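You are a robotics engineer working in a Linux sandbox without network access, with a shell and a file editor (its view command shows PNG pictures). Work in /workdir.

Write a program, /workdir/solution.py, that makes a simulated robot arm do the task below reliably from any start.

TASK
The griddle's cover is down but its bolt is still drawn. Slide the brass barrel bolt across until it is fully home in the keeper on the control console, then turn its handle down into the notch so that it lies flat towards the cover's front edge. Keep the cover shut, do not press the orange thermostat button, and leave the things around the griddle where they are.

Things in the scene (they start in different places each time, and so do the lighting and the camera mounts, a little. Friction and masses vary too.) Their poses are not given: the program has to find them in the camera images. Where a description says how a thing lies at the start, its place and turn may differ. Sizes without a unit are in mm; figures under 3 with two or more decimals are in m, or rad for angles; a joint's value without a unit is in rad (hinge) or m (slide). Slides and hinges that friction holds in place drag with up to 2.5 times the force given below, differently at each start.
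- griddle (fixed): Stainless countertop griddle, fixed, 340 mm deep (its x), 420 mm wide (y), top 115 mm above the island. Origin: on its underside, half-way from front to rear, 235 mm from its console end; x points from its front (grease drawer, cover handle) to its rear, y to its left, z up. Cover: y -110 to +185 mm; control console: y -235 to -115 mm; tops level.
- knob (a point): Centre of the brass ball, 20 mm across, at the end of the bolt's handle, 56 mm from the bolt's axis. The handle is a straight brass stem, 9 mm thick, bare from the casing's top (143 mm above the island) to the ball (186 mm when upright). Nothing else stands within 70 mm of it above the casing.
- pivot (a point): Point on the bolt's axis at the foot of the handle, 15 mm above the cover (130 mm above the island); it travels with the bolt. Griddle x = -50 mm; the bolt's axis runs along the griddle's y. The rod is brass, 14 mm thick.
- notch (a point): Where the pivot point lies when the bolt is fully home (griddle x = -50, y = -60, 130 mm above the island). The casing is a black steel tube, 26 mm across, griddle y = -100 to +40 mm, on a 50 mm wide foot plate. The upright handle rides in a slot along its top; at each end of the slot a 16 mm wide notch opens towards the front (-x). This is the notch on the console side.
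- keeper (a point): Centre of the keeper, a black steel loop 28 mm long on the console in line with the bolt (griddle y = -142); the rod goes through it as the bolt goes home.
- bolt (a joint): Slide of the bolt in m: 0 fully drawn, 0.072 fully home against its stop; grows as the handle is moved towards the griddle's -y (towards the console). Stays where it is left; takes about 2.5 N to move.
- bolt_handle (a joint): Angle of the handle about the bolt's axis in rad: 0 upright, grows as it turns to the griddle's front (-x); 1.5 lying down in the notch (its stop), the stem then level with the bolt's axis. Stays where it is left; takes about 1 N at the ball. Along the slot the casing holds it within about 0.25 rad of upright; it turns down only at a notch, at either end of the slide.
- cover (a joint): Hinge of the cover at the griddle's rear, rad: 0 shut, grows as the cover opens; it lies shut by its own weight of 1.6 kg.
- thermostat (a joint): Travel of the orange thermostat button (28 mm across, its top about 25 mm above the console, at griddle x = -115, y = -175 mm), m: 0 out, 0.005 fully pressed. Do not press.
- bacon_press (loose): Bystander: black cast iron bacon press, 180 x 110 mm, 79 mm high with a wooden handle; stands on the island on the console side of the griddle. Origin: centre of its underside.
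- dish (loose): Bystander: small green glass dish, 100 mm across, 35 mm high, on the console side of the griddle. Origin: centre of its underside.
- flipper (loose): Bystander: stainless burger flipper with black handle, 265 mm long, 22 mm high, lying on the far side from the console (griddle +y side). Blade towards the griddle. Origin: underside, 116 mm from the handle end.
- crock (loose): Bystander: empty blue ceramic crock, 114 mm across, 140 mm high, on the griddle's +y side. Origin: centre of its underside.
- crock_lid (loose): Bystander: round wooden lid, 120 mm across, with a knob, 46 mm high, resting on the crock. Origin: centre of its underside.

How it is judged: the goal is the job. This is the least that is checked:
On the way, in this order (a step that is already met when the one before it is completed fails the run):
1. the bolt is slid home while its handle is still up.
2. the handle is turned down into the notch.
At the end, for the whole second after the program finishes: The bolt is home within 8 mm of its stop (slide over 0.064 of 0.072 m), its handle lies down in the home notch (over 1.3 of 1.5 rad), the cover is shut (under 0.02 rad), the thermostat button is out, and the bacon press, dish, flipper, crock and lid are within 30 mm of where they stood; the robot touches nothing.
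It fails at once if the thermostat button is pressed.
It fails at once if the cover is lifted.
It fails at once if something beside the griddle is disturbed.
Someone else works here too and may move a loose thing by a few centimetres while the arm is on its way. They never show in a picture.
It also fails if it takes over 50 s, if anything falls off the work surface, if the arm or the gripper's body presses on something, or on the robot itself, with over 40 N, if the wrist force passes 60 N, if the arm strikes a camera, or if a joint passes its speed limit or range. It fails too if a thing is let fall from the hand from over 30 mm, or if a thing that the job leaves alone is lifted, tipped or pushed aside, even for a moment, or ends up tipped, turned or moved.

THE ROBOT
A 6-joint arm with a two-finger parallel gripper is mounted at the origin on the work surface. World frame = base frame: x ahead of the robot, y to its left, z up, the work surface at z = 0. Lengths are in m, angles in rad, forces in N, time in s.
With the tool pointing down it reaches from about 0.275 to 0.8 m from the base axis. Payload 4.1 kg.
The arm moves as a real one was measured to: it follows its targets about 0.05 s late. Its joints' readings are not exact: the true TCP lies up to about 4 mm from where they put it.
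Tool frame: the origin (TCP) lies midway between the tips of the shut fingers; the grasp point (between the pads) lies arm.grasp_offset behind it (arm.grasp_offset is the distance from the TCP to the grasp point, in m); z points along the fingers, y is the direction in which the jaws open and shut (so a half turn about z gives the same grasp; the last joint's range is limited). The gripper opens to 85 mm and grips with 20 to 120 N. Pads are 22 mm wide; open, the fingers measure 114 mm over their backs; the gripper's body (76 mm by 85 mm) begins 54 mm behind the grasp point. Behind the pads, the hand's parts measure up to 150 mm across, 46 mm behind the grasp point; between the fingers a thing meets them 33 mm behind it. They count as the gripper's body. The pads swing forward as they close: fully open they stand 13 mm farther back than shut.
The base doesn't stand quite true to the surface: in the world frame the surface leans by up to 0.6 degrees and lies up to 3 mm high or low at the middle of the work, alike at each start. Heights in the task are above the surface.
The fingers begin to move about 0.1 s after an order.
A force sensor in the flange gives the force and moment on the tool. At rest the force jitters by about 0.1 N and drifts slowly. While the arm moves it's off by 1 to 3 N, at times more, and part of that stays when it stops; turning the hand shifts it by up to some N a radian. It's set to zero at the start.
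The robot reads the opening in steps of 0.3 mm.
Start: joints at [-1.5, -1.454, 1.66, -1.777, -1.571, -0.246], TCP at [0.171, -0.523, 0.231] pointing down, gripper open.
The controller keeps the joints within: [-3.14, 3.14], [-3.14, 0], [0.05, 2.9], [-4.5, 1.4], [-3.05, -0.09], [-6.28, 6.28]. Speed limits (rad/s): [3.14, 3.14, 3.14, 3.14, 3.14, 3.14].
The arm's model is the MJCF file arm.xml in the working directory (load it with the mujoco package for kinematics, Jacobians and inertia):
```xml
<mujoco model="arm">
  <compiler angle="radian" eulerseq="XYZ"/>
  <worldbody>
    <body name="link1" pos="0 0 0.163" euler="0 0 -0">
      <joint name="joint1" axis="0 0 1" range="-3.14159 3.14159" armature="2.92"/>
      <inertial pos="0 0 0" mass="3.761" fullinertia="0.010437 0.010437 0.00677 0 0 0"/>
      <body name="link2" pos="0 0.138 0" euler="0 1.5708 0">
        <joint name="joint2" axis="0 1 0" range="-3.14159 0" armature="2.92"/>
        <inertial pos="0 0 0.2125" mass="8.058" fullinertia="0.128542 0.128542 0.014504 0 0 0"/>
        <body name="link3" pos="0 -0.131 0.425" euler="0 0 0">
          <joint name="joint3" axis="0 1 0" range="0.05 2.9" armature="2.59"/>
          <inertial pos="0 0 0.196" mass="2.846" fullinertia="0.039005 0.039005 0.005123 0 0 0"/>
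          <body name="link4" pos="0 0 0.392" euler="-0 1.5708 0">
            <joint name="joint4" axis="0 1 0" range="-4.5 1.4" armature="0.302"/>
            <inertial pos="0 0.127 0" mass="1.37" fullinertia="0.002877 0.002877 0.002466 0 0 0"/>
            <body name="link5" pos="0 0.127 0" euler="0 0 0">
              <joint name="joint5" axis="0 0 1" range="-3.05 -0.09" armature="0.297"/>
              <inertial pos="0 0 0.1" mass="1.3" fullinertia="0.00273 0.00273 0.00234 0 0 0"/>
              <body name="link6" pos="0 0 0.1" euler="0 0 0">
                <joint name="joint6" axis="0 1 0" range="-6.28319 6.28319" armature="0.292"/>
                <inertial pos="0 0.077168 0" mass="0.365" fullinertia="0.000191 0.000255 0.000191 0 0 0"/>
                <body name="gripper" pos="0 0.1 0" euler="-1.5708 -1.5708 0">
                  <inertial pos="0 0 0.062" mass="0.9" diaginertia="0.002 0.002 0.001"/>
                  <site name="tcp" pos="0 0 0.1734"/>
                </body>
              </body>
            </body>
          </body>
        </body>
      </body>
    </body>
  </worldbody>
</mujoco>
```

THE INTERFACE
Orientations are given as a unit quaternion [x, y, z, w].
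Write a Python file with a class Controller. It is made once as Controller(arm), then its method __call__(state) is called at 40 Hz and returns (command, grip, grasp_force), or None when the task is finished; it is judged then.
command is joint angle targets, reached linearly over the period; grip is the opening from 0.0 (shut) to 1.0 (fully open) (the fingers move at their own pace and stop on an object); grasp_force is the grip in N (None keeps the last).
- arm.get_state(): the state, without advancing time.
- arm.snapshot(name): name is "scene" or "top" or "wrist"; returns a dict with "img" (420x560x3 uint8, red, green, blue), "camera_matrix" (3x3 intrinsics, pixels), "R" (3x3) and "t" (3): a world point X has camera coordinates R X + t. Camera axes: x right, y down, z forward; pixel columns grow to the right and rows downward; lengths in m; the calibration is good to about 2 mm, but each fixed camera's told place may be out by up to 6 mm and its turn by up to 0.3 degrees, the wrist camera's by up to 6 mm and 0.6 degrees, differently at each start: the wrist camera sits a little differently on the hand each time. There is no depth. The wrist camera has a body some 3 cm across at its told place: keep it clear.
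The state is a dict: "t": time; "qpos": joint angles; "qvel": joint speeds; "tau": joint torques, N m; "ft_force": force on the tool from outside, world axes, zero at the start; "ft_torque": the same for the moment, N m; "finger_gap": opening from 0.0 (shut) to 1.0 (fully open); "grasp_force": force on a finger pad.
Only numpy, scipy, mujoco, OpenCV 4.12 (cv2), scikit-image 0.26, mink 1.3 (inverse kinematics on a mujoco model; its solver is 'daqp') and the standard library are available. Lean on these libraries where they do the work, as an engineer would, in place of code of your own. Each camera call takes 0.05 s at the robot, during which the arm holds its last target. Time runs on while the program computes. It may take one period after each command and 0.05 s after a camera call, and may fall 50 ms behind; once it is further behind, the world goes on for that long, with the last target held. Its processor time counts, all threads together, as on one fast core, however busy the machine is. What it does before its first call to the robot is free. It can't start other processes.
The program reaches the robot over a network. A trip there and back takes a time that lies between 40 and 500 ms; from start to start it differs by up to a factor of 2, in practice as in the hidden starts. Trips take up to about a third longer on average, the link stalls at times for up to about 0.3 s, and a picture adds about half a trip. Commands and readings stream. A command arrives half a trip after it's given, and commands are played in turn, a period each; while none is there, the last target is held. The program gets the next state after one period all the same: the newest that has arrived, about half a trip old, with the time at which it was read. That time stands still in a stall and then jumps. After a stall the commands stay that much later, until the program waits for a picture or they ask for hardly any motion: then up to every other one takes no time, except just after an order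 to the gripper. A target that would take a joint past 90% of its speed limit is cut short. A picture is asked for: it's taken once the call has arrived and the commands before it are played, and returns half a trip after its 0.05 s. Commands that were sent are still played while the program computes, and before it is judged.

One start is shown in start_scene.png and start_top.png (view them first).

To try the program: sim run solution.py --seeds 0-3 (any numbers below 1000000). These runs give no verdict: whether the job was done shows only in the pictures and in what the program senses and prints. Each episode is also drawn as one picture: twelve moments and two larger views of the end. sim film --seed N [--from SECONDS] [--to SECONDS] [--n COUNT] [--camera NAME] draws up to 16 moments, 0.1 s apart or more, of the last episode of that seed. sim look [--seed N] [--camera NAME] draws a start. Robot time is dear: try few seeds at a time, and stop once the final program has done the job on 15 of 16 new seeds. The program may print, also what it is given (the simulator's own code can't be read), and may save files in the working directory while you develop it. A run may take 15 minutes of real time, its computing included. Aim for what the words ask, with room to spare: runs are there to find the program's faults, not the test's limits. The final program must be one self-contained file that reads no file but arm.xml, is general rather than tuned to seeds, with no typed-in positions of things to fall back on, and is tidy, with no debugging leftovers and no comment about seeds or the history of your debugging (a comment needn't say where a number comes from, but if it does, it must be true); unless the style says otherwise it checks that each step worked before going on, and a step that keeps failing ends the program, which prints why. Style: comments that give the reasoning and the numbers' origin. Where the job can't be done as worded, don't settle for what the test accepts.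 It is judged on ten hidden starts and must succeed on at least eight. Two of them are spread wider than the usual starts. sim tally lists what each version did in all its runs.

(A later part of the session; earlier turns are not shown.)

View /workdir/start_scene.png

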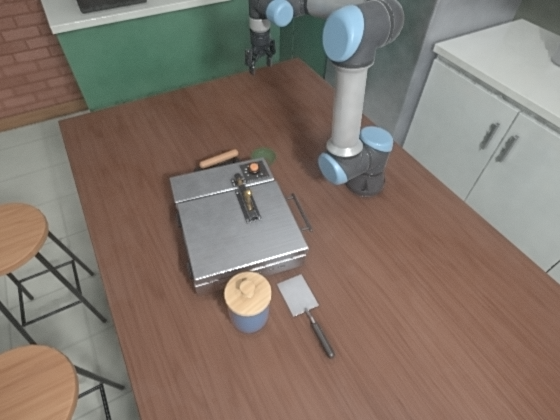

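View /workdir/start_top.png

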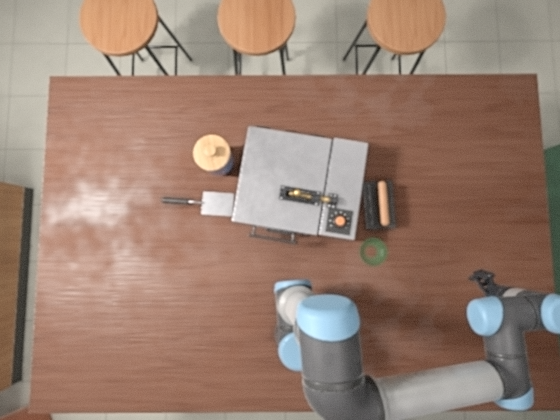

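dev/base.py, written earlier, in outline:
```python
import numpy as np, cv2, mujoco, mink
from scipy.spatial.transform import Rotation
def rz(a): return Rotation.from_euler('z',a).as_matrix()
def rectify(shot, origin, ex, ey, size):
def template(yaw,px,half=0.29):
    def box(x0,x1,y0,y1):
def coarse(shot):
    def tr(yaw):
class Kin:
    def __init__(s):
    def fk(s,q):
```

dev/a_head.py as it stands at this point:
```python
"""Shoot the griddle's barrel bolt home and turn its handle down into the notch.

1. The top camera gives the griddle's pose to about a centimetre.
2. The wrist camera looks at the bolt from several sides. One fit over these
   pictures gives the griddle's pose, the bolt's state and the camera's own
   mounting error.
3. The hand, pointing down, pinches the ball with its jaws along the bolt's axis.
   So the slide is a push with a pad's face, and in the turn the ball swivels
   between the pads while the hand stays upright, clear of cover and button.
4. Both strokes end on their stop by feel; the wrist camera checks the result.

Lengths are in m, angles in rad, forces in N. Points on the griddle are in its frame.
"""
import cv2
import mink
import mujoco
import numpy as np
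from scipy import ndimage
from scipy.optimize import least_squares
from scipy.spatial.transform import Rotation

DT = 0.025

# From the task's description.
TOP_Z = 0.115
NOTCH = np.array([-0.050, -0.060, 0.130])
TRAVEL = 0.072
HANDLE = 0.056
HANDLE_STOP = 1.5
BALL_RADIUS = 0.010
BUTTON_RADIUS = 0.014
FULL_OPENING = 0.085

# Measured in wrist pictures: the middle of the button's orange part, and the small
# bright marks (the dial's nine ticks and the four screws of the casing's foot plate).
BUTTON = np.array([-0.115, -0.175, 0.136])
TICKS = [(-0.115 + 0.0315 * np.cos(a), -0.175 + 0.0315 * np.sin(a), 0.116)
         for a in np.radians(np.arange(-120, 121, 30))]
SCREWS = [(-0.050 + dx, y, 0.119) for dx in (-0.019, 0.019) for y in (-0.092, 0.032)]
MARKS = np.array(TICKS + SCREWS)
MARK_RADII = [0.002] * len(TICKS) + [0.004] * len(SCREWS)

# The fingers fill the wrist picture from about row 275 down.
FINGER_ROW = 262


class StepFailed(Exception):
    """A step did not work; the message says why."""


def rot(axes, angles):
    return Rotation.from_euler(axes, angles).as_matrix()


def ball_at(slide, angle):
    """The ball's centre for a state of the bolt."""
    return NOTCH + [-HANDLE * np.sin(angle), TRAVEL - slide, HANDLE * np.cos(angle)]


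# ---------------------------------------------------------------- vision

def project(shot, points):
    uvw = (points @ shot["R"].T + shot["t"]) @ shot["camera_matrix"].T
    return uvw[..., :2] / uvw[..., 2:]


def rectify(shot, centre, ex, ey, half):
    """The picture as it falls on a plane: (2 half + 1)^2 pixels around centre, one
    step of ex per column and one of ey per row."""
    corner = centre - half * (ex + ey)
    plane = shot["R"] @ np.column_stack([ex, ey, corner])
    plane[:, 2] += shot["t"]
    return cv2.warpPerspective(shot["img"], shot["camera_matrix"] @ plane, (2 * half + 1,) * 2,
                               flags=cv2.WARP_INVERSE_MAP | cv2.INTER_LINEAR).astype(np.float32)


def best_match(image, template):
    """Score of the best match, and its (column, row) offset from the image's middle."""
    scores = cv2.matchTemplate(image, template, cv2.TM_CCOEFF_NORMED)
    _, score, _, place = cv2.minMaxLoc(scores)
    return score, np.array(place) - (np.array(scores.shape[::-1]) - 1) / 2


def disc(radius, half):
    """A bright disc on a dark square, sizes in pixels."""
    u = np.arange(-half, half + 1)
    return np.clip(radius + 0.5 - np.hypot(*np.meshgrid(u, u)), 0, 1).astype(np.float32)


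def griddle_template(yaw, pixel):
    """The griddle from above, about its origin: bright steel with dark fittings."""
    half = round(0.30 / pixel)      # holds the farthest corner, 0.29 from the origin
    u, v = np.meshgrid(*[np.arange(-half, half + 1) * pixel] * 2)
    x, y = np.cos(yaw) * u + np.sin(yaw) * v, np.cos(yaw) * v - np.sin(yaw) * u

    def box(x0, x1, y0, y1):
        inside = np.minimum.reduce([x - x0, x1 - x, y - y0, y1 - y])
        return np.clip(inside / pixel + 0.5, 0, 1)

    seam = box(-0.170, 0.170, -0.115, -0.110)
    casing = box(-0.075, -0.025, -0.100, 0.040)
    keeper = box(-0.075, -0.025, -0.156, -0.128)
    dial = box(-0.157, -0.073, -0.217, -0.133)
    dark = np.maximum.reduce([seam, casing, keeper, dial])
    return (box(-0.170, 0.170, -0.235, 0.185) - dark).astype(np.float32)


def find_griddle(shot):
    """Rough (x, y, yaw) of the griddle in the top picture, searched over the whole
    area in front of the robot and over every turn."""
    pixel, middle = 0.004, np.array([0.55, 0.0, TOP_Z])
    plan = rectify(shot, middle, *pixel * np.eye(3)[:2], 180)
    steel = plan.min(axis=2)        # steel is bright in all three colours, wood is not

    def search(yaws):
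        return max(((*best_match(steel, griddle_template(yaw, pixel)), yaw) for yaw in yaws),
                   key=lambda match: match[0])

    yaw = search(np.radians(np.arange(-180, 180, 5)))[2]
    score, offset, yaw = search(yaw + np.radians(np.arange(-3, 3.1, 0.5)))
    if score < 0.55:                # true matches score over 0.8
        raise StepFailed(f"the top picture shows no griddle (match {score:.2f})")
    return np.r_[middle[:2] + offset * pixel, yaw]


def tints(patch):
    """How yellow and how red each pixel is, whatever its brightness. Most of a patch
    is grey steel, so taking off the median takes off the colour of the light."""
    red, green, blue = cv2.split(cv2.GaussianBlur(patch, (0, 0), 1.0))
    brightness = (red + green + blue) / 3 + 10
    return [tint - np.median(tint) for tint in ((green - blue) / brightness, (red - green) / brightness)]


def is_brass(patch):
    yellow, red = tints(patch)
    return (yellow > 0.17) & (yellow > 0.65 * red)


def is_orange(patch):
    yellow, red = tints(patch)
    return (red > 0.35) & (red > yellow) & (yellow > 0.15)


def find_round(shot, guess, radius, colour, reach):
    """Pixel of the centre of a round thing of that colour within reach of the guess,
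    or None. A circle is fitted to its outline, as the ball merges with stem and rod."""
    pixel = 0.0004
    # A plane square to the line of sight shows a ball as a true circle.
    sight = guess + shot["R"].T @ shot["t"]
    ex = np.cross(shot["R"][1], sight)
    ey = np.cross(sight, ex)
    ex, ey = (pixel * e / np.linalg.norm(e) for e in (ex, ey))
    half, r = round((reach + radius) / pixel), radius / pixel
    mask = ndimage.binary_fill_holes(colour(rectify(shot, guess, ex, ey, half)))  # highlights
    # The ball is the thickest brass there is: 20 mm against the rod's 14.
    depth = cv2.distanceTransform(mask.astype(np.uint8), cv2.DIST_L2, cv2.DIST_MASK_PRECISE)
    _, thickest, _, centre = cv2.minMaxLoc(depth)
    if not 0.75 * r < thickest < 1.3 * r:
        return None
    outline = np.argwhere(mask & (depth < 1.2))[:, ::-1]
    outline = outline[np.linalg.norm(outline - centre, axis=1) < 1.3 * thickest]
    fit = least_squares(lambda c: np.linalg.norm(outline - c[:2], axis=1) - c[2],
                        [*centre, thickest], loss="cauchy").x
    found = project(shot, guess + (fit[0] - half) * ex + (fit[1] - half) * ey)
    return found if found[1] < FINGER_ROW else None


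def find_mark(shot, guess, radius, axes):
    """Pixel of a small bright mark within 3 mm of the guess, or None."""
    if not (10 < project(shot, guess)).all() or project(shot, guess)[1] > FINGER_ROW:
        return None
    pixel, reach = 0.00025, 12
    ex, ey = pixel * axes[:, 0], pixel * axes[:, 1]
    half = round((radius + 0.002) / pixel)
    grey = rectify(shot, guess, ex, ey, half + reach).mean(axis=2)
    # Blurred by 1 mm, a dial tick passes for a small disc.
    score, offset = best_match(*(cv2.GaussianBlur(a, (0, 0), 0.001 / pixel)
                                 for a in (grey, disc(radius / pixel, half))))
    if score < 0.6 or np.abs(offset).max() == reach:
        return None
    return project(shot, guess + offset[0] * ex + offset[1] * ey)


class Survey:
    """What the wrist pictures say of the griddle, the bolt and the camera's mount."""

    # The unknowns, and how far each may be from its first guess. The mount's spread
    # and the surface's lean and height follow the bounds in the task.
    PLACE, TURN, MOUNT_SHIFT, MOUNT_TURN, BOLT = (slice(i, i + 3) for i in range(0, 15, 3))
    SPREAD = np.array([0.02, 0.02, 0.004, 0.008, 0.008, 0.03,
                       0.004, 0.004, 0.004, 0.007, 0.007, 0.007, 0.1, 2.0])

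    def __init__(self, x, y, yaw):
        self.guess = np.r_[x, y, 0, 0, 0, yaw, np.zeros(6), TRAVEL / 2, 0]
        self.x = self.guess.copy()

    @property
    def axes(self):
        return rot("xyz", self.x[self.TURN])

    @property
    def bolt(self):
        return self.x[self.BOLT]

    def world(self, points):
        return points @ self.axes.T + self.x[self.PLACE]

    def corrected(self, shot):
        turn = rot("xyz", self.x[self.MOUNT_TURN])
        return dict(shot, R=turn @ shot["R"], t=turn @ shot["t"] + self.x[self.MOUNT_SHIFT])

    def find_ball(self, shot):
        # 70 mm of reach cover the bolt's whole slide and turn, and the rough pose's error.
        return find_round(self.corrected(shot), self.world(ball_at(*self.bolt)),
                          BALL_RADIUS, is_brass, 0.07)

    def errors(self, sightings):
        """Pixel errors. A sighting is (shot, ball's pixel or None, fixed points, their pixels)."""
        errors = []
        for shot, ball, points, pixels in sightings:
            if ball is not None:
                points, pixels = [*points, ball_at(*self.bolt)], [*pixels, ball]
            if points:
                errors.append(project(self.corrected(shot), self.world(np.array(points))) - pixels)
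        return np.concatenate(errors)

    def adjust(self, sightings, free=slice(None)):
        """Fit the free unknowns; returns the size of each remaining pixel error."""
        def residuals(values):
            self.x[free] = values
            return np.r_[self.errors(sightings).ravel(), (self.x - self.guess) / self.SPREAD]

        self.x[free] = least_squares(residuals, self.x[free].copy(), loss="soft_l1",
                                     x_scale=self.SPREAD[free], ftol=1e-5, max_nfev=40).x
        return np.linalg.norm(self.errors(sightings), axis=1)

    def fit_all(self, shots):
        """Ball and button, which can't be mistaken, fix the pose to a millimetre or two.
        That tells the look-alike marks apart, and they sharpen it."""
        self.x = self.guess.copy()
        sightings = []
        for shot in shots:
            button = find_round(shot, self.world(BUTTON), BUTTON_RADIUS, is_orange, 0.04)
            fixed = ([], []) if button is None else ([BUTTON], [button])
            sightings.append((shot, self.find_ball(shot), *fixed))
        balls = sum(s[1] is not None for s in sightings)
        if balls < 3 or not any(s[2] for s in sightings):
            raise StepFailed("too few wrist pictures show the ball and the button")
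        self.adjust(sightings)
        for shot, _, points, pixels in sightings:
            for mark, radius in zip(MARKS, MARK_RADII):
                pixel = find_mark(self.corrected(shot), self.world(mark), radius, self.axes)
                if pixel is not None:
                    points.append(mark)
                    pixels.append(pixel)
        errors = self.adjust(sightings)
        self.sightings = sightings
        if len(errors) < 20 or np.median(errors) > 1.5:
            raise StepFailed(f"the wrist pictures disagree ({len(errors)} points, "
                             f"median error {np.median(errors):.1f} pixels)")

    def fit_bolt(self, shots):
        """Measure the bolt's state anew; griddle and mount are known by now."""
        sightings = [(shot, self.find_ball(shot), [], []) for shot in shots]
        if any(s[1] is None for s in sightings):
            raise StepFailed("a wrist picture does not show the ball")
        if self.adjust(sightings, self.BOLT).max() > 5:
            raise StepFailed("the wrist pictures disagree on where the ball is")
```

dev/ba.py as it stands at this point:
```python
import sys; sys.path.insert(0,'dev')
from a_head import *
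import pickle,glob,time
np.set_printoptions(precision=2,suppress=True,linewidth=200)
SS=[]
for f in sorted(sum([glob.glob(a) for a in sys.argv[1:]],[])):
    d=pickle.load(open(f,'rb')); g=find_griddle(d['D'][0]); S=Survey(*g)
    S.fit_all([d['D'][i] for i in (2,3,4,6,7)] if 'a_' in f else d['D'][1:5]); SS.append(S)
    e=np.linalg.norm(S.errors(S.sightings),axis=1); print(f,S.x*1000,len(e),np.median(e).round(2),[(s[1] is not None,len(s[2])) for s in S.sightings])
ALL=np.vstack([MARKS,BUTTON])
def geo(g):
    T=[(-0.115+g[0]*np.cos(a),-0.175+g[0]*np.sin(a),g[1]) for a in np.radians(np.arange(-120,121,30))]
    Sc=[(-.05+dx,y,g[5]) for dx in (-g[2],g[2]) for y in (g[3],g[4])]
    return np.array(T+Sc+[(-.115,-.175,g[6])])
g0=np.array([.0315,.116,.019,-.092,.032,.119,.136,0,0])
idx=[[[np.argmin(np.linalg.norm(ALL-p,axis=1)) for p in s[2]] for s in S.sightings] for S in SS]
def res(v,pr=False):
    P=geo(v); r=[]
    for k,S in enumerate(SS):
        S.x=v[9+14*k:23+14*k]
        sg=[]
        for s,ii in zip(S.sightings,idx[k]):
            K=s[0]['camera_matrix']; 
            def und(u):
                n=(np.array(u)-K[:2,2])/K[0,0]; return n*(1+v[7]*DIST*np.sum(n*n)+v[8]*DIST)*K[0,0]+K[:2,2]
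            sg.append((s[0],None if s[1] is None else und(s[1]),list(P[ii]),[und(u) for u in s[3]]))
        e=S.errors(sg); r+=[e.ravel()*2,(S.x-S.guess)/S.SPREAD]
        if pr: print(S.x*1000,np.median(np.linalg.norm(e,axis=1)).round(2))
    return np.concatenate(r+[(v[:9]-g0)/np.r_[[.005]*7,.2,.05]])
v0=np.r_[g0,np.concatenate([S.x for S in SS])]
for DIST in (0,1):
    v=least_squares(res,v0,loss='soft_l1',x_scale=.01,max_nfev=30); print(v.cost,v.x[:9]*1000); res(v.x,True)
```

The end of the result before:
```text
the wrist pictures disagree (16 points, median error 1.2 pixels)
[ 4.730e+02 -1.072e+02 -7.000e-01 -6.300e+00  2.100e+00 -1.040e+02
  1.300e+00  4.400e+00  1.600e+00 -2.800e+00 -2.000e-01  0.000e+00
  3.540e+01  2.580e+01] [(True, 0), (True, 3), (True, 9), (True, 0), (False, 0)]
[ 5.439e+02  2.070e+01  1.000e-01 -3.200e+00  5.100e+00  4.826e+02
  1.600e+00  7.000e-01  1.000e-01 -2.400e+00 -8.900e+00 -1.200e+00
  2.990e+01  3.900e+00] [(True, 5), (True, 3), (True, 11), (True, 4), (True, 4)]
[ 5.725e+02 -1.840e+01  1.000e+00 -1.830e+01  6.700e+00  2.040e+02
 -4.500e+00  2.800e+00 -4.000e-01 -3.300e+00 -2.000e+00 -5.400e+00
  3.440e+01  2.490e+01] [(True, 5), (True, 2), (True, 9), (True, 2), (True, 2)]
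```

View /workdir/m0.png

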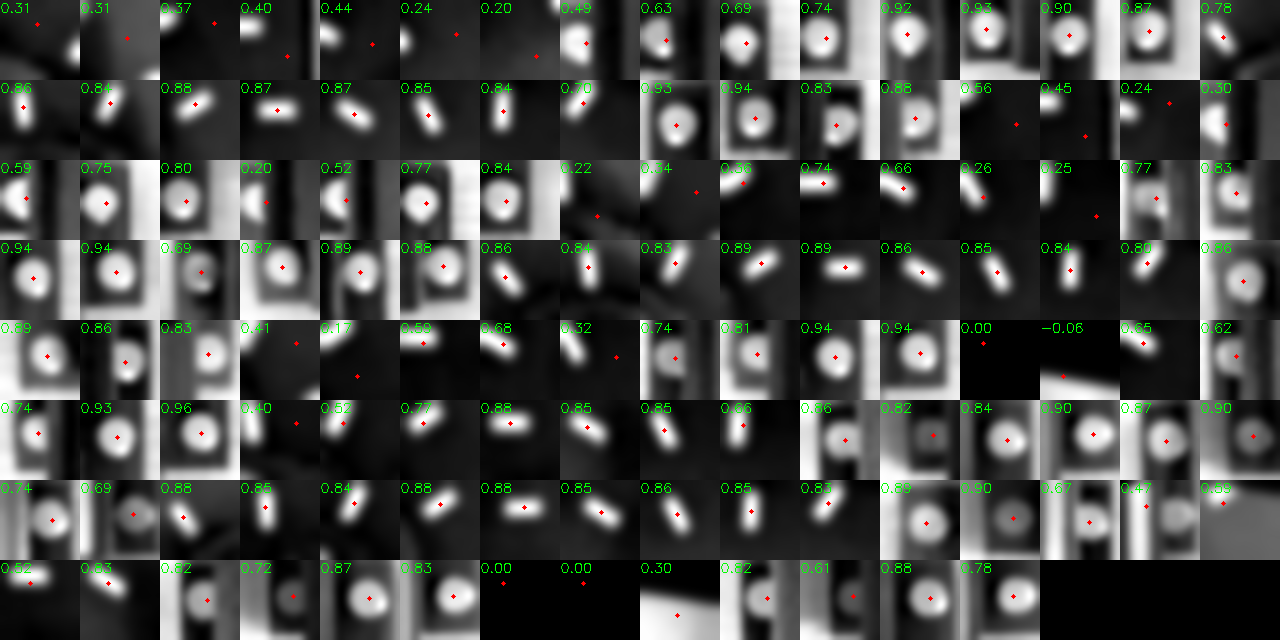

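```bash
cd /workdir; python3 - <<'E'
s=open('dev/a_head.py').read()
s=s.replace("within 3 mm of the guess","within 5 mm of the guess").replace("pixel, reach = 0.00025, 12","pixel, reach = 0.00025, 20").replace("score < 0.6 or","score < 0.78 or")
s=s.replace('''    if not (10 < project(shot, guess)).all() or project(shot, guess)[1] > FINGER_ROW:
        return None
''','''    column, row = project(shot, guess)
    if not (15 < column < shot["img"].shape[1] - 15 and 15 < row < FINGER_ROW):
        return None
''')
open('dev/a_head.py','w').write(s)
E
sed -i 's/len(errors) < 20 or np.median(errors) > 1.5/len(errors) < 15 or np.median(errors) > 2.0/' dev/a_head.py; python3 dev/ba.py 'data/a_*'
```

```text
data/a_476_-103.pkl [ 471.46 -107.9    -0.94  -13.27    9.91 -105.96    1.35    4.94    2.03   -1.48   -0.63    0.57   35.87   20.44] 29 1.07 [(True, 3), (True, 4), (True, 14), (True, 2), (False, 2)]
data/a_542_18.pkl [544.57  17.6   -0.08 -29.01  10.93 479.5    0.28  -0.51  -0.06  -6.32  -3.92  -0.42  31.99  10.06] 38 1.12 [(True, 7), (True, 3), (True, 14), (True, 6), (True, 3)]
data/a_564_-3.pkl [571.17 -21.53  -1.12 -29.87  18.11 202.58  -4.11   2.82   1.94  -3.51  -1.79  -4.61  33.92  35.33] 40 0.98 [(True, 11), (True, 2), (True, 12), (True, 6), (True, 4)]
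165.75638199446945 [ 31.85 120.9   18.93 -91.32  30.67 118.84 134.72  -0.     0.  ]
[ 472.31 -105.95    0.42   -0.17    3.79 -105.48   -0.95    3.35    0.27   -6.7     6.94    3.31   35.75    8.97] 0.61
[544.21  21.85   1.5    4.     0.46 474.09  -0.44  -0.39  -1.69  -6.85  -2.18  -4.31  30.18  -4.41] 0.58
[571.6  -17.56   0.56   6.31  13.78 187.51  -5.8    3.7    0.17  -2.18   3.9  -17.32  31.68  28.83] 0.61
157.04806749595343 [ 31.75 120.33  18.74 -92.11  28.62 118.63 134.13   8.61 -27.68]
[ 472.46 -104.92   -1.88   -2.14    4.66 -105.19   -1.49    3.7     3.22   -8.21    7.99    2.22   37.34    9.67] 0.58
[543.84  22.91  -0.85   2.13  -0.26 475.55  -0.9   -0.21   0.82  -9.09  -1.35  -4.63  31.83  -4.33] 0.53
[571.95 -15.98  -1.49   4.5    8.22 191.74  -5.9    3.49   2.58  -5.5    3.39 -14.93  33.38  23.9 ] 0.5
```

```bash
cd /workdir; sed -i 's/np.sin(a), 0.116)/np.sin(a), 0.120)/; s/for y in (-0.092, 0.032)/for y in (-0.0915, 0.031)/' dev/a_head.py; sed -i 's/g0=np.array(\[.0315,.116/g0=np.array([.0315,.120/' dev/ba.py; cat >> dev/ba.py <<'E'
    if DIST==0:
      rows=[]
      for k,S in enumerate(SS[:3]):
        r=[];P=geo(v.x)
        for s,ii in zip(S.sightings,idx[k]):
            im=s[0]['img'][:300,:,::-1].copy(); pts=list(P[ii]); U=list(s[3])
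            if s[1] is not None: pts.append(ball_at(*S.bolt)); U.append(s[1])
            for p,u in zip(pts,U):
                w=project(S.corrected(s[0]),S.world(p)); cv2.line(im,tuple(u.round().astype(int)),tuple((u+(w-u)*20).round().astype(int)),(0,0,255),1); cv2.circle(im,tuple(u.round().astype(int)),1,(0,255,0),-1)
            r.append(im)
        rows.append(np.vstack(r))
      cv2.imwrite('m0.png',np.hstack(rows))
E
python3 dev/ba.py 'data/a_*'
```

View /workdir/m0.png

```text
data/a_476_-103.pkl [ 472.36 -106.54   -0.04   -4.42    3.22 -106.16    0.08    3.91    0.82   -5.01    3.67    1.79   35.85   11.11] 29 0.79 [(True, 3), (True, 4), (True, 14), (True, 2), (False, 2)]
data/a_542_18.pkl [543.89  20.74   0.92  -4.44   5.18 477.61  -0.24  -0.93  -1.23  -8.13  -2.67  -1.57  30.72   3.55] 40 0.63 [(True, 10), (True, 3), (True, 14), (True, 6), (True, 2)]
data/a_564_-3.pkl [572.23 -17.97   0.25  -3.05   6.45 199.35  -4.65   2.7    0.36  -4.63  -0.43  -6.56  32.31  22.85] 41 0.74 [(True, 12), (True, 2), (True, 12), (True, 6), (True, 4)]
169.4404118064711 [ 31.83 121.3   18.93 -91.45  30.55 118.74 135.02  -0.    -0.  ]
[ 472.36 -105.79    0.48    0.19    3.48 -105.33   -0.99    3.3     0.21   -6.9     7.05    3.48   35.85    8.38] 0.64
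[543.57  21.9    1.47   5.78   4.42 474.45  -0.56  -0.95  -1.85  -8.67  -1.74  -3.73  30.19   1.39] 0.65
[571.78 -17.19   0.7    8.19  11.73 187.48  -5.77   3.66   0.03  -2.35   3.78 -17.28  31.64  26.37] 0.59
160.73718218035125 [ 31.73 120.74  18.74 -92.18  28.54 118.68 134.54  10.15 -26.85]
[ 472.49 -104.82   -1.77   -1.78    4.52 -105.28   -1.53    3.67    3.05   -8.2     8.12    2.2    37.39    9.56] 0.58
[543.38  22.91  -0.79   3.41   2.85 475.43  -0.94  -0.65   0.63 -10.37  -1.15  -4.47  31.81   0.53] 0.52
[572.11 -15.79  -1.33   5.59   6.79 191.13  -5.9    3.57   2.37  -5.13   3.44 -15.49  33.35  22.17] 0.49
```

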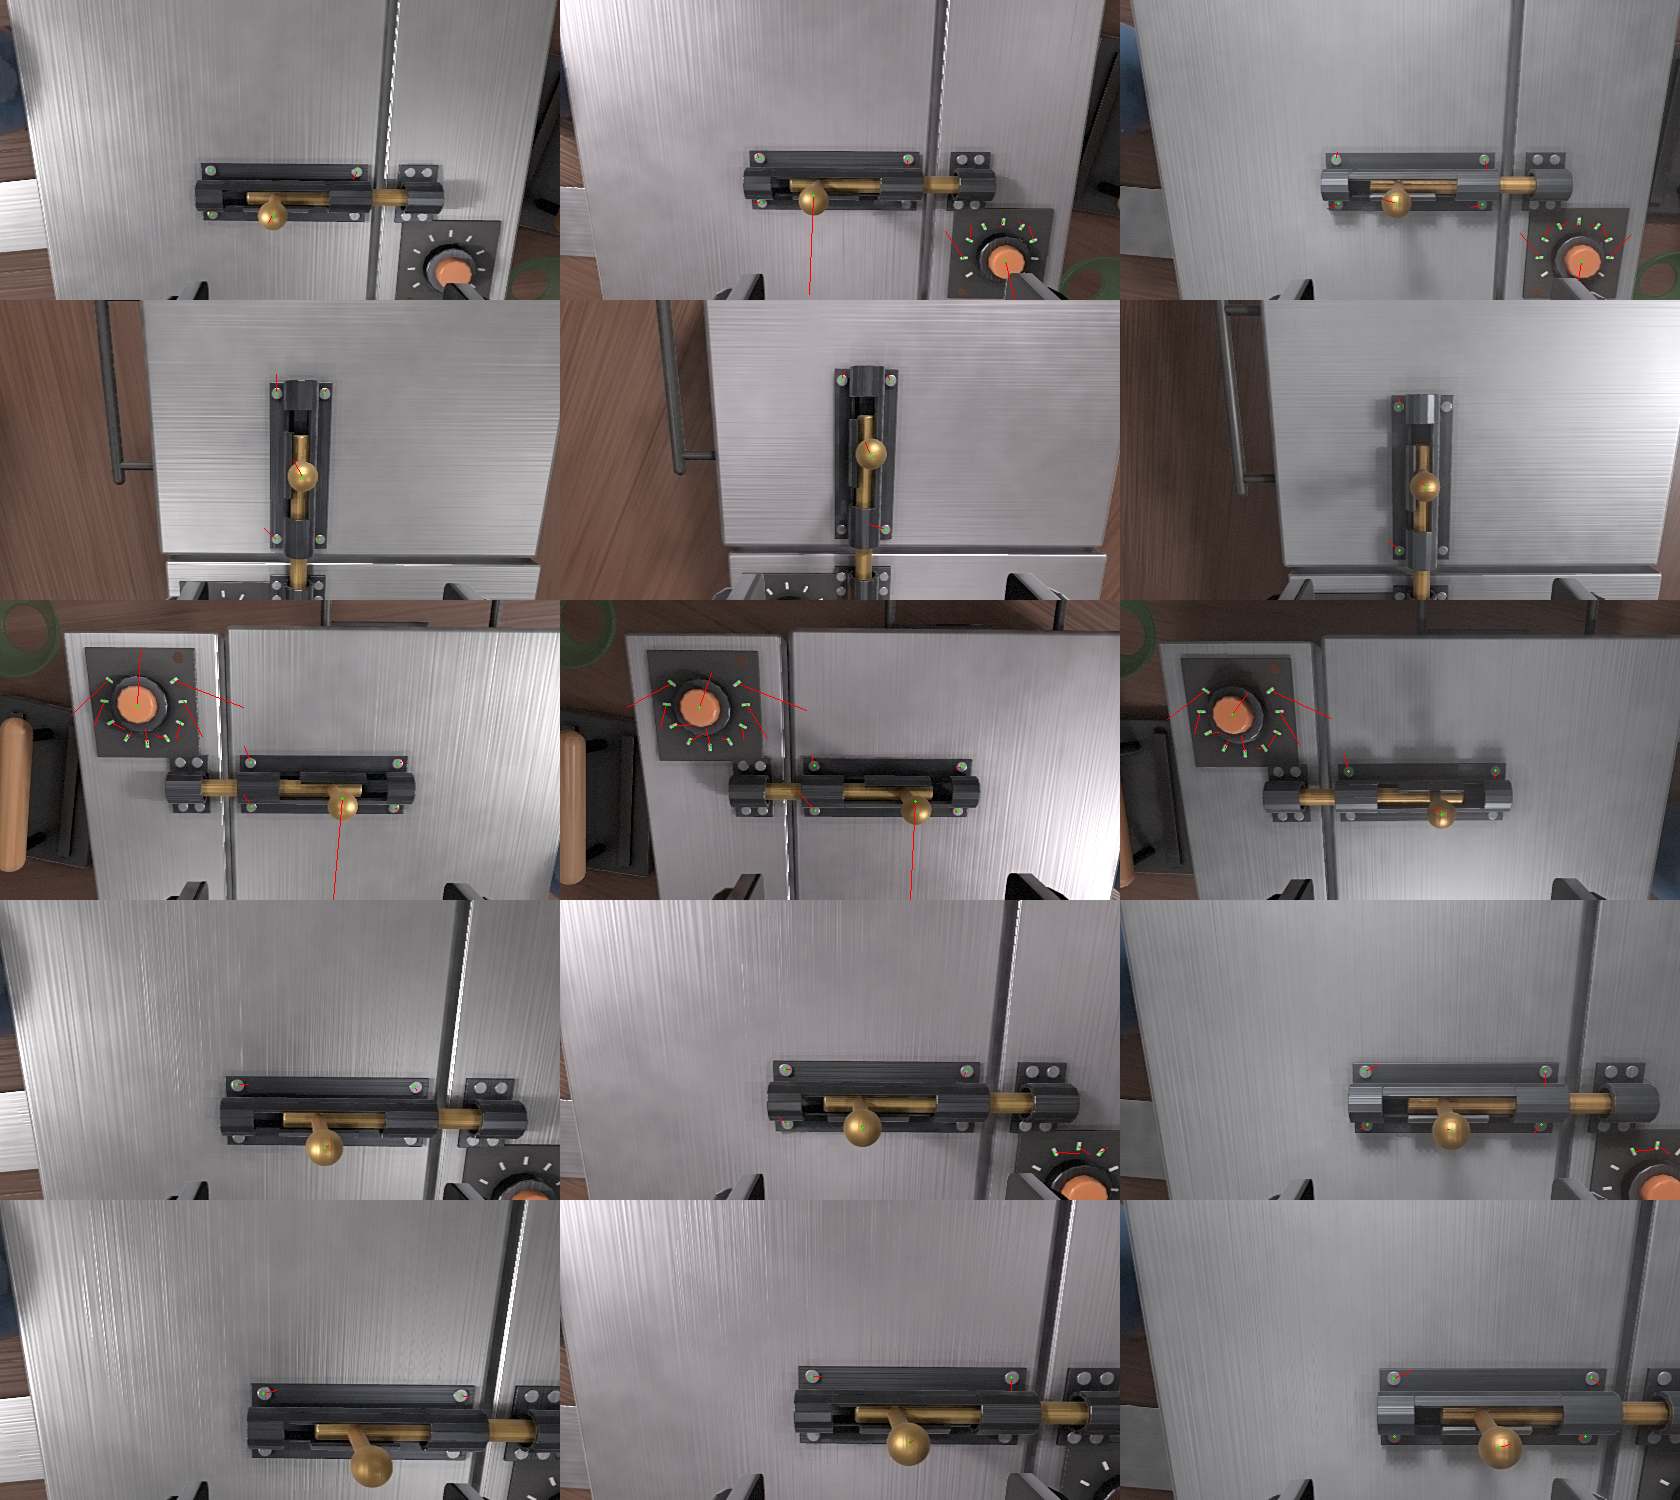

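```bash
cd /workdir; python3 - <<'E'
s=open('dev/a_head.py').read()
a=s.index("    # The ball is the thickest"); b=s.index("    found = project(shot, guess + (fit")
s=s[:a]+'''    depth = cv2.distanceTransform(mask.astype(np.uint8), cv2.DIST_L2, cv2.DIST_MASK_PRECISE)
    outline = mask & (depth < 2)
    # Only circles that are filled with the colour count; the 14 mm rod is too thin for that.
    radii = np.arange(round(0.85 * r), round(1.3 * r))
    votes = hough_circle(outline, radii) * (depth > 0.9 * radii[:, None, None])
    if votes.max() < 0.3:           # share of the circle that lies on the outline
        return None
    size, row, column = np.unravel_index(votes.argmax(), votes.shape)
    points = np.argwhere(outline)[:, ::-1]

    def off_circle(circle):
        return np.linalg.norm(points - circle[:2], axis=1) - circle[2]

    circle = np.array([column, row, radii[size]], float)
    points = points[np.abs(off_circle(circle)) < 4]
    fit = least_squares(off_circle, circle, loss="cauchy").x
'''+s[b:]
s=s.replace("import Rotation\n","import Rotation\nfrom skimage.transform import hough_circle\n")
s=s.replace("np.radians(np.arange(-120, 121, 30))","0.5 * np.arange(-4, 5)")
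open('dev/a_head.py','w').write(s)
s=open('dev/ba.py').read()
s=s.replace("np.radians(np.arange(-120,121,30))","(.5+g[8])*np.arange(-4,5)").replace("+v[8]*DIST","")
open('dev/ba.py','w').write(s)
E
python3 dev/ba.py 'data/a_*'
cat > dev/mc.py <<'E'
import sys; sys.path.insert(0,'dev')
from a_head import *
from base import Kin
np.set_printoptions(precision=2,suppress=True,linewidth=200)
k=Kin(); K=np.array([[393.5,0,284.2],[0,393.5,209.5],[0,0,1]])
cp=np.array([0.0666,-0.0141,-0.1438]); cR=np.array([[0,-0.9632,-0.2687],[1,0,0],[0,-0.2687,0.9632]])
down=np.diag([1.,-1,-1]); T=np.array([-.08,-.08,.135])
def view(spin,tx,ty,D,row=145):
    R=rot('y',np.radians(ty))@rot('x',np.radians(tx))@rot('z',np.radians(spin))@down
    r=cR@np.linalg.solve(K,[284,row,1]); r/=np.linalg.norm(r)
    return T-R@(cp+D*r),R
def shot(q):
    p,R=k.fk(q); Rc=(R@cR).T; return dict(R=Rc,t=-Rc@(p+R@cp),camera_matrix=K)
def trial(V,rng):
    g=np.r_[.53,0,0]+rng.uniform(-1,1,3)*[.06,.1,.5]; tr=Survey(*g)
    tr.x=tr.guess+np.r_[0,0,rng.uniform(-1,1,1)*.003,rng.uniform(-1,1,2)*.007,0,rng.uniform(-1,1,3)*.005,rng.uniform(-1,1,3)*.008,0,0]
    S=Survey(*(g+rng.normal(0,1,3)*[.006,.006,.01])); dq=rng.normal(0,.0015,6); sg=[]; q=np.array([-.3,-1.5,1.6,-1.6,-1.57,-.5])
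    for v in V:
        p,R=view(*v); q=k.ik(S.world(p),S.axes@R,q); st=tr.corrected(shot(q+dq+rng.normal(0,.0002,6)))
        P=np.vstack([MARKS,ball_at(*tr.bolt)]); U=project(st,tr.world(P))+rng.normal(0,.35,(len(P),2)); ok=(U[:,1]<262)&(U>15).all(1)&(U[:,0]<545); ok[:-1]&=rng.random(len(P)-1)<.75
        sg.append((shot(q),U[-1] if ok[-1] else None,list(P[:-1][ok[:-1]]),list(U[:-1][ok[:-1]])))
    S.adjust(sg); out=[]
    for b,bt in ((S.bolt,tr.bolt),((.072,1.5),(.072,1.5))):
        q=k.ik(S.world(ball_at(*b)),S.axes@down,q); out.append(tr.axes.T@(k.fk(q+dq)[0]-tr.world(ball_at(*bt))))
    return np.r_[out[0],out[1]-out[0],S.x[5]-tr.x[5]]*1000
for V in ([(180,0,0,.3),(90,0,0,.38),(0,0,0,.3)],
          [(180,25,0,.3),(180,-25,0,.3),(0,-25,0,.3),(0,25,0,.3)],
          [(150,0,0,.32),(60,0,0,.36),(0,25,-10,.3),(0,-25,-10,.3)],
          [(180,0,0,.3),(0,30,-10,.3),(0,-30,-10,.3)],
          [(90,0,0,.38),(0,30,-10,.3),(0,0,-30,.3),(0,-30,-10,.3)],
          [(0,30,0,.3),(0,0,-30,.3),(0,0,20,.3),(0,-30,0,.3)],
          [(160,0,0,.31),(0,30,-10,.3),(0,0,-25,.3),(0,-30,-10,.3)],
          [(90,0,0,.38),(0,30,-10,.3),(-90,0,0,.38),(0,-30,-10,.3)],
          ):
    rng=np.random.default_rng(0); E=np.array([trial(V,rng) for i in range(40)]); print(V,'\n',np.sqrt((E**2).mean(0)),np.abs(E).max(0)); print([ (view(*v)[0]*1000).round() for v in V])
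E
python3 dev/mc.py
```

```text
data/a_476_-103.pkl [ 472.37 -107.17   -0.2    -9.91    3.43 -109.18    0.02    4.25    1.04   -4.29    4.1    -0.26   36.31    7.01] 33 0.85 [(True, 8), (True, 4), (True, 12), (True, 3), (False, 2)]
data/a_542_18.pkl [544.36  20.88   0.96  -5.65   2.34 476.38  -0.04   0.32  -0.9   -4.42  -3.32  -2.71  30.83  -4.2 ] 36 0.79 [(True, 7), (True, 3), (True, 11), (True, 7), (True, 3)]
data/a_564_-3.pkl [572.09 -18.41   0.15  -5.57   8.23 197.31  -4.55   2.88   0.48  -3.93  -0.84  -7.75  32.46  24.38] 39 1.08 [(True, 11), (True, 2), (True, 11), (True, 6), (True, 4)]
33.18090838869395 [ 31.29 120.23  19.11 -91.1   31.88 118.55 133.83  -0.    49.03]
[ 472.92 -107.32   -0.74   -7.17   -1.11 -104.19    0.35    4.98    1.77   -2.95    3.48    0.43   35.32    4.6 ] 0.25
[544.79  20.89   0.57  -3.24  -0.03 478.81   0.47   0.13  -0.55  -6.07  -4.3   -4.2   29.86  -2.9 ] 0.3
[573.08 -18.41  -0.2   -2.39   2.2  198.13  -4.6    3.54   0.96  -3.48   0.28 -11.18  31.56  19.92] 0.21
33.104913631326355 [ 31.3  120.32  19.09 -91.1   31.79 118.61 133.87   2.51  48.85]
[ 472.92 -107.27   -0.65   -7.06   -1.   -104.32    0.28    4.95    1.65   -2.95    3.68    0.33   35.38    4.68] 0.25
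[544.77  20.92   0.67  -3.25   0.07 478.65   0.36   0.1   -0.66  -6.06  -3.99  -4.37  29.93  -2.83] 0.29
[573.07 -18.4   -0.11  -2.47   2.33 197.75  -4.71   3.56   0.86  -3.3    0.6  -11.58  31.62  19.89] 0.22
[(180, 0, 0, 0.3), (90, 0, 0, 0.38), (0, 0, 0, 0.3)] 
 [ 2.47  3.36 17.52  2.43  3.37 17.31  4.6 ] [ 15.48  21.18 110.23  15.29  21.21 109.46   8.9 ]
[array([-46., -66., 289.]), array([ -66., -105.,  369.]), array([-114.,  -94.,  289.])]
[(180, 25, 0, 0.3), (180, -25, 0, 0.3), (0, -25, 0, 0.3), (0, 25, 0, 0.3)] 
 [ 0.52  6.5  17.8   0.73  6.58 17.63  5.44] [  2.22  31.84 112.47   2.92  32.73 111.49  13.29]
[array([ -46., -132.,  281.]), array([-46.,  -2., 269.]), array([-114.,  -28.,  281.]), array([-114., -158.,  269.])]
[(150, 0, 0, 0.32), (60, 0, 0, 0.36), (0, 25, -10, 0.3), (0, -25, -10, 0.3)] 
 [ 2.17  0.56 17.54  2.15  0.62 17.44  4.48] [ 13.59   2.8  110.78  13.51   3.57 110.29   8.53]
[array([-45., -83., 309.]), array([ -81., -111.,  349.]), array([-137., -158.,  261.]), array([-139.,  -28.,  273.])]
[(180, 0, 0, 0.3), (0, 30, -10, 0.3), (0, -30, -10, 0.3)] 
 [0.31 0.32 0.74 0.22 0.32 0.18 3.97] [0.84 0.71 1.79 0.56 0.74 0.53 8.27]
[array([-46., -66., 289.]), array([-135., -170.,  254.]), array([-138.,  -15.,  268.])]
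[(90, 0, 0, 0.38), (0, 30, -10, 0.3), (0, 0, -30, 0.3), (0, -30, -10, 0.3)] 
 [ 3.96  2.09 16.83  3.95  2.01 16.72  4.41] [ 24.82  12.65 106.3   24.91  12.57 105.75  12.47]
[array([ -66., -105.,  369.]), array([-135., -170.,  254.]), array([-186.,  -94.,  252.]), array([-138.,  -15.,  268.])]
[(0, 30, 0, 0.3), (0, 0, -30, 0.3), (0, 0, 20, 0.3), (0, -30, 0, 0.3)] 
 [1.2  1.17 0.77 0.26 0.36 0.18 3.44] [3.08 2.85 1.89 0.69 0.87 0.43 8.16]
[array([-114., -170.,  262.]), array([-186.,  -94.,  252.]), array([-59., -94., 292.]), array([-114.,  -15.,  276.])]
[(160, 0, 0, 0.31), (0, 30, -10, 0.3), (0, 0, -25, 0.3), (0, -30, -10, 0.3)] 
 [0.41 0.36 0.84 0.24 0.31 0.26 4.11] [1.72 0.95 2.44 0.72 0.7  0.66 9.14]
[array([-44., -78., 299.]), array([-135., -170.,  254.]), array([-176.,  -94.,  261.]), array([-138.,  -15.,  268.])]
[(90, 0, 0, 0.38), (0, 30, -10, 0.3), (-90, 0, 0, 0.38), (0, -30, -10, 0.3)] 
 [ 3.59  1.9  16.96  3.58  1.93 16.89  4.17] [ 22.61  11.7  107.14  22.56  12.06 106.83   9.37]
[array([ -66., -105.,  369.]), array([-135., -170.,  254.]), array([-94., -55., 369.]), array([-138.,  -15.,  268.])]
```

```bash
cd /workdir; python3 - <<'E'
s=open('dev/a_head.py').read()
s=s.replace("0.5 * np.arange(-4, 5)","0.55 * np.arange(-4, 5)").replace("0.0315","0.0313").replace("(-0.0915, 0.031)","(-0.091, 0.032)").replace("y, 0.119)","y, 0.1185)").replace("-0.175, 0.136]","-0.175, 0.134]")
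s=s.replace("MOUNT_TURN, BOLT = ","MOUNT_TURN, BALL = ").replace("0.007, 0.1, 2.0])","0.007, 0.1, 0.1, 0.1])").replace("np.zeros(6), TRAVEL / 2, 0]","np.zeros(6), ball_at(TRAVEL / 2, 0)]")
s=s.replace('''    def bolt(self):
        return self.x[self.BOLT]
''','''    def ball(self):
        return self.x[self.BALL]

    @property
    def bolt(self):
        """The bolt's slide and its handle's angle."""
        x, y, z = self.ball - NOTCH
        return TRAVEL - y, np.arctan2(-x, z)
''').replace("ball_at(*self.bolt)","self.ball").replace("self.BOLT","self.BALL")
s=s.replace("len(errors) < 15 or np.median(errors) > 2.0","len(errors) < 15 or np.median(errors) > 1.5")
s=s.replace('''pixels)")

    def fit_bolt''','''pixels)")
        self.check_handle()

    def fit_bolt''')
s=s.rstrip()+'''
        self.check_handle()

    def check_handle(self):
        """The fit is not told the handle's length, so that makes a test of it."""
        length = np.linalg.norm((self.ball - NOTCH)[[0, 2]])
        if abs(length - HANDLE) > 0.004:
            raise StepFailed(f"the ball seems to be {length * 1000:.0f} mm from the bolt's axis")

'''
open('dev/a_head.py','w').write(s)
E
cat > dev/b_ctl.py <<'E'

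# ---------------------------------------------------------------- motion

# The hand's turn in the griddle's frame: pointing down, jaws along the bolt, camera at the rear.
DOWN = np.diag([1.0, -1.0, -1.0])

# Wrist views as (TCP, spin, roll, pitch), in degrees. Each has casing and dial in the
# picture above the fingers. The half turn shows up the mount's sideways error, and
# the tilts its error along the fingers, which otherwise passes for the griddle's height.
SURVEY_VIEWS = [((-0.046, -0.115, 0.295), 180, 18, 0),
                ((-0.046, -0.018, 0.288), 180, -18, 0),
                ((-0.140, -0.010, 0.276), 0, -30, -10),
                ((-0.137, -0.175, 0.263), 0, 30, -10)]
# Two views some 35 degrees apart, to triangulate the ball wherever it is.
CHECK_VIEWS = [((-0.125, -0.090, 0.250), 0, 18, 0),
               ((-0.125, 0.010, 0.255), 0, -18, 0)]

TRAVEL_Z = 0.32     # TCP height on the way: over 0.1 above the ball and the crock's lid
HOVER_Z = 0.225     # 29 mm above the top of the upright ball
# The fingertips reach this far past the ball's centre. With the handle down that centre
# is 19 mm above the cover: half goes to the hold, half to the tips' clearance.
BITE = 0.009
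OPEN = 0.044 / FULL_OPENING     # 12 mm of room on each side of the ball
GRIP_FORCE = 20.0               # the least there is, so that the ball swivels easily

MAX_FORCE = 30.0    # half of the wrist's limit
STOP_FORCE = 6.0    # rise over the drag that means a stop; twice the sensor's error in motion
# Sideways, the hand gives way at this speed per newton, beyond the sensor's error.
GIVE, DEAD_BAND = 0.00015, 2.0

ATTEMPTS = 3
LAST_START = 33.0   # an attempt takes about 15 s of the 50


class Kinematics:
    def __init__(self):
        self.configuration = mink.Configuration(mujoco.MjModel.from_xml_path("arm.xml"))
        self.task = mink.FrameTask("tcp", "site", position_cost=1.0, orientation_cost=0.3)

    def forward(self, q):
        self.configuration.update(q)
        pose = self.configuration.get_transform_frame_to_world("tcp", "site")
        return pose.translation(), pose.rotation().as_matrix()

    def inverse(self, position, turn, seed):
        self.configuration.update(seed)
        self.task.set_target(mink.SE3.from_rotation_and_translation(mink.SO3.from_matrix(turn), position))
        for _ in range(60):
            step = mink.solve_ik(self.configuration, [self.task], 1.0, "daqp", damping=1e-6)
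            size = np.abs(step).max()
            # Short steps keep the solution on the seed's branch.
            self.configuration.integrate_inplace(step, 0.3 / max(size, 0.3))
            if size < 1e-4:
                break
        if np.linalg.norm(self.task.compute_error(self.configuration)) > 1e-3:
            raise StepFailed(f"the arm can't reach {position.round(3)}")
        return self.configuration.q


def ramp(duration):
    """Progress from 0 to 1 with the least jerk, one value per period. Its peak rate is
    1.875 times its mean."""
    u = np.linspace(0, 1, max(round(duration / DT), 4) + 1)[1:]
    return u ** 3 * (10 - 15 * u + 6 * u ** 2)


class Controller:
    """The job is written as a generator that yields once per control period."""

    def __init__(self, arm):
        self.arm = arm
        self.kinematics = Kinematics()
        self.job = self.run()
        self.state = self.target = self.survey = None
        self.grip = 1.0
        self.force_zero = np.zeros(3)
        self.hold = np.zeros(3)     # from the ball's centre to the TCP

    def __call__(self, state):
        self.state = state
        if self.target is None:
            self.target = np.array(state["qpos"])
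        try:
            next(self.job)
        except StopIteration:
            return None
        return self.target, self.grip, GRIP_FORCE

    # What the arm senses, in the griddle's frame.

    def force(self):
        return (self.state["ft_force"] - self.force_zero) @ self.survey.axes

    def tcp(self, q):
        return self.survey.local(self.kinematics.forward(q)[0])

    # Free moves.

    def wait(self, duration):
        for _ in range(round(duration / DT)):
            yield

    def settle(self):
        """Wait until the readings show the arm at its target, whatever the link's delay."""
        for _ in range(round(1.0 / DT)):
            yield
            if (np.abs(self.state["qpos"] - self.target).max() < 5e-4
                    and np.abs(self.state["qvel"]).max() < 0.02):
                return

    def move_joints(self, goal):
        """Peaks at 2.2 rad/s, 70 % of the limit; the heavy first three joints at 1.3."""
        start = self.target
        change = goal - start
        for u in ramp(max(0.8, 1.875 * np.max(np.abs(change) / [1.3, 1.3, 1.3, 2.2, 2.2, 2.2]))):
            self.target = start + u * change
            yield

    def aim(self, position):
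        self.target = self.kinematics.inverse(self.survey.world(position),
                                              self.survey.axes @ DOWN, self.target)

    def move_straight(self, goal, speed, max_force=np.inf):
        start = self.tcp(self.target)
        for u in ramp(max(0.5, np.linalg.norm(goal - start) / speed)):
            if np.linalg.norm(self.force()) > max_force:
                raise StepFailed("the fingers ran into something")
            self.aim(start + u * (goal - start))
            yield

    def move_over(self, position, spin=0, roll=0, pitch=0):
        """Take the hand to a pose above the griddle, and let it come to rest."""
        goal = self.survey.world(np.array(position))
        turn = self.survey.axes @ rot("zxy", np.radians([spin, roll, pitch])) @ DOWN
        # Elbow up, hand down, the shoulder's side offset allowed for. The last joint
        # then follows from the hand's heading.
        base = np.arctan2(goal[1], goal[0]) - 0.25
        heading = self.survey.yaw + np.radians(spin)
        seed = np.array([base, -1.5, 1.6, -1.67, -1.57, (base - heading + 4.7) % (2 * np.pi) - 4.7])
        yield from self.move_joints(self.kinematics.inverse(goal, turn, seed))
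        yield from self.settle()

    def look(self, views):
        shots = []
        for view in views:
            yield from self.move_over(*view)
            shots.append(self.arm.snapshot("wrist"))
        return shots

    def tare(self):
        """Zero the force with the hand at rest and in the turn in which it will work."""
        readings = []
        for _ in range(8):
            readings.append(self.state["ft_force"])
            yield
        self.force_zero = np.mean(readings, axis=0)

    def set_grip(self, grip):
        """Order the fingers and wait until they have moved and stopped."""
        self.grip = grip
        gaps = {}
        for _ in range(round(2.0 / DT)):
            yield
            now = self.state["t"]
            gaps[now] = self.state["finger_gap"]
            recent = [gap for t, gap in gaps.items() if t > now - 0.15]
            if len(recent) > 3 and np.ptp(recent) < 0.005 and np.ptp(list(gaps.values())) > 0.05:
                return

    # Moves with the ball in the hand.

    def gap(self):
        return self.state["finger_gap"] * FULL_OPENING

    def follow(self, path, s):
        """One period of leading the ball to path(s). Returns the force against the motion.

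        Arm and bolt are both stiff, so a millimetre of error across the path would pull
        on the cover, which only its weight keeps shut. The hand gives way to such forces.
        """
        force = self.force()
        if np.linalg.norm(force) > MAX_FORCE:
            raise StepFailed(f"the bolt jammed (force {force.round()} N)")
        if abs(self.gap() - 2 * BALL_RADIUS) > 0.005:
            raise StepFailed("the ball slipped from the fingers")
        ahead = path(s + 1e-4) - path(s)
        ahead /= np.linalg.norm(ahead)
        across = force - (force @ ahead) * ahead
        size = np.linalg.norm(across)
        if size > DEAD_BAND:
            self.hold += GIVE * DT * across * (1 - DEAD_BAND / size)
        self.aim(path(s) + self.hold)
        yield
        return -force @ ahead

    def lead(self, path, start, end, speed):
        """Lead the ball along the path, whose parameter is its length. Returns the drag."""
        drag = []
        for u in ramp(max(0.5, abs(end - start) / speed)):
            drag.append((yield from self.follow(path, start + u * (end - start))))
        return np.median(drag)

    def lead_to_stop(self, path, start, stop, name):
        """Lead the ball briskly to just short of the stop, then creep until it is felt."""
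        margin = 0.003      # the survey is good to about a third of this
        s = stop - margin
        drag = yield from self.lead(path, start, s, 0.03)
        drag = max(drag, 0.0)
        while (yield from self.follow(path, s)) < drag + STOP_FORCE:
            s += 0.004 * DT
            if s > stop + 0.007:
                raise StepFailed(f"the {name}'s stop was not felt")
        print(name, 'stop', round((s-stop)*1000,1), 'drag', round(drag,1), self.hold*1000)
        for _ in range(round(1.5 / DT)):
            if (yield from self.follow(path, s)) < 2.0:
                break
            s -= 0.003 * DT
        print(name, 'eased', round((s-stop)*1000,1))
        return s

    # The steps of the job.

    def find_bolt(self):
        self.survey = Survey(*find_griddle(self.arm.snapshot("top")))
        position, turn = self.kinematics.forward(self.target)
        position[2] = max(position[2], TRAVEL_Z)
        yield from self.move_joints(self.kinematics.inverse(position, turn, self.target))
        shots = yield from self.look(SURVEY_VIEWS)
        self.survey.fit_all(shots)

    def take_ball(self):
        ball = self.survey.ball
        self.grip = OPEN
        yield from self.move_over([*ball[:2], HOVER_Z])
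        yield from self.tare()
        self.hold = np.array([0, 0, -BITE])
        yield from self.move_straight(ball + self.hold, 0.05, max_force=8.0)
        yield from self.settle()
        yield from self.set_grip(0.0)
        if abs(self.gap() - 2 * BALL_RADIUS) > 0.004:
            raise StepFailed(f"the fingers closed to {self.gap() * 1000:.0f} mm, not on the ball")

    def work_bolt(self):
        slide, angle = self.survey.bolt
        self.hold += self.survey.ball - ball_at(slide, angle)

        def arc(s):
            return ball_at(slide, s / HANDLE)

        if slide < TRAVEL - 0.002 or angle < 0.25:
            yield from self.lead(arc, angle * HANDLE, 0.0, 0.03) if abs(angle) > 0.08 else ()
            angle = 0.0 if abs(angle) > 0.08 else angle
            slide = yield from self.lead_to_stop(lambda s: ball_at(s, angle), slide, TRAVEL, "bolt")
        yield from self.lead_to_stop(arc, angle * HANDLE, HANDLE_STOP * HANDLE, "handle")

    def let_go(self):
        if self.grip < OPEN:
            yield from self.set_grip(OPEN)
        position = self.tcp(self.target)
        if position[2] < HOVER_Z:
            yield from self.move_straight(np.r_[position[:2], HOVER_Z], 0.1)

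    def run(self):
        yield from self.find_bolt()
        print(self.state['t'], self.survey.x*1000, self.survey.bolt)
        try:
            yield from self.take_ball()
            yield from self.work_bolt()
        except StepFailed as e:
            print(e)
        yield from self.let_go()
        self.grip = 1.0
        self.survey.fit_bolt((yield from self.look(CHECK_VIEWS)))
        print(self.state['t'], self.survey.ball*1000, self.survey.bolt)
E
python3 - <<'E'
s=open('/workdir/dev/a_head.py').read()
s=s.replace('''    def corrected(self''','''    def local(self, point):
        return (point - self.x[self.PLACE]) @ self.axes

    def corrected(self''').replace('''    @property
    def ball(''','''    @property
    def yaw(self):
        return self.x[self.TURN][2]

    @property
    def ball(''')
open('/workdir/dev/a_head.py','w').write(s)
E
cat > dev/c_log.py <<'E'

import pickle, sys, traceback
np.set_printoptions(precision=2,suppress=True,linewidth=200)
class _Arm:
    def __init__(s,a): s.a=a; s.D=[]
    def snapshot(s,n):
        x=s.a.snapshot(n); s.D.append(x); return x
_C=Controller
class Controller(_C):
    def __init__(s,arm):
        super().__init__(_Arm(arm)); s.L=[]
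    def __call__(s,st):
        try: r=super().__call__(st)
        except Exception: traceback.print_exc(file=sys.stdout); r=None
        if s.survey is not None:
            g=s.job; n=[]
            while g is not None and hasattr(g,'gi_code'): n.append(g.gi_code.co_name); g=g.gi_yieldfrom
            s.L.append((st['t'],s.tcp(s.target),s.tcp(st['qpos']),s.force(),st['finger_gap']*85,st['grasp_force'],s.hold.copy(),'/'.join(n)))
        if r is None:
            f='data/b_%d_%d.pkl'%tuple(s.survey.guess[:2]*1000); print(f,'fit',(s.survey.x*1000).round(1))
            pickle.dump(dict(D=s.arm.D,L=s.L),open(f,'wb'))
        return r
E
cat > dev/plot.py <<'E'
import pickle,sys,numpy as np
np.set_printoptions(precision=1,suppress=True,linewidth=200,floatmode='fixed')
L=pickle.load(open(sys.argv[1],'rb'))['L']; k=int(sys.argv[2])
for i,l in enumerate(L):
    if i%k==0 and ('take_ball' in l[7] and 'move_over' not in l[7] or 'work' in l[7] or 'let_go' in l[7]): print('%.2f'%l[0],l[1]*1e3,(l[2]-l[1])*1e3,'F',l[3],'%.1f %.0f'%l[4:6],l[6]*1e3,l[7].split('/',2)[-1])
E
cat dev/a_head.py dev/b_ctl.py dev/c_log.py > dev/p2.py; sim run dev/p2.py --seeds 1
```

```text
seed 1: ran (25.29 s, 0.32 s of it while the program computed)
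  peaks (forces smoothed over 0.04 s; joint_speed as a share of its limit): {'wrist_N': 14.42, 'joint_speed': 0.69}
  printed:
    9.6583 [571.69 -18.1   -1.48  -6.9   -0.22 212.29  -4.61   4.65   0.01  -1.87  -1.88   2.32 -50.33 -19.7  185.7 ] (np.float64(0.031699004596829866), np.float64(0.005859891757651531))
    bolt stop 1.4 drag 3.7 [-0.07  0.   -9.17]
    bolt eased -0.7
    handle stop 1.7 drag 2.7 [-0.45  0.5  -9.02]
    handle eased 0.2
    Traceback (most recent call last):
      File "/workdir/dev/p2.py", line 586, in __call__
        try: r=super().__call__(st)
               ~~~~~~~~~~~~~~~~^^^^
      File "/workdir/dev/p2.py", line 383, in __call__
        next(self.job)
        ~~~~^^^^^^^^^^
      File "/workdir/dev/p2.py", line 572, in run
        self.survey.fit_bolt((yield from self.look(CHECK_VIEWS)))
        ~~~~~~~~~~~~~~~~~~~~^^^^^^^^^^^^^^^^^^^^^^^^^^^^^^^^^^^^^
      File "/workdir/dev/p2.py", line 289, in fit_bolt
        raise StepFailed("a wrist picture does not show the ball")
    program.StepFailed: a wrist picture does not show the ball
    data/b_562_-4.pkl fit [571.7 -18.1  -1.5  -6.9  -0.2 212.3  -4.6   4.7   0.   -1.9  -1.9   2.3 -50.3 -19.7 185.7]
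seed 1 drawn, picture: /workdir/pics/film_6_1.png
1 run
```

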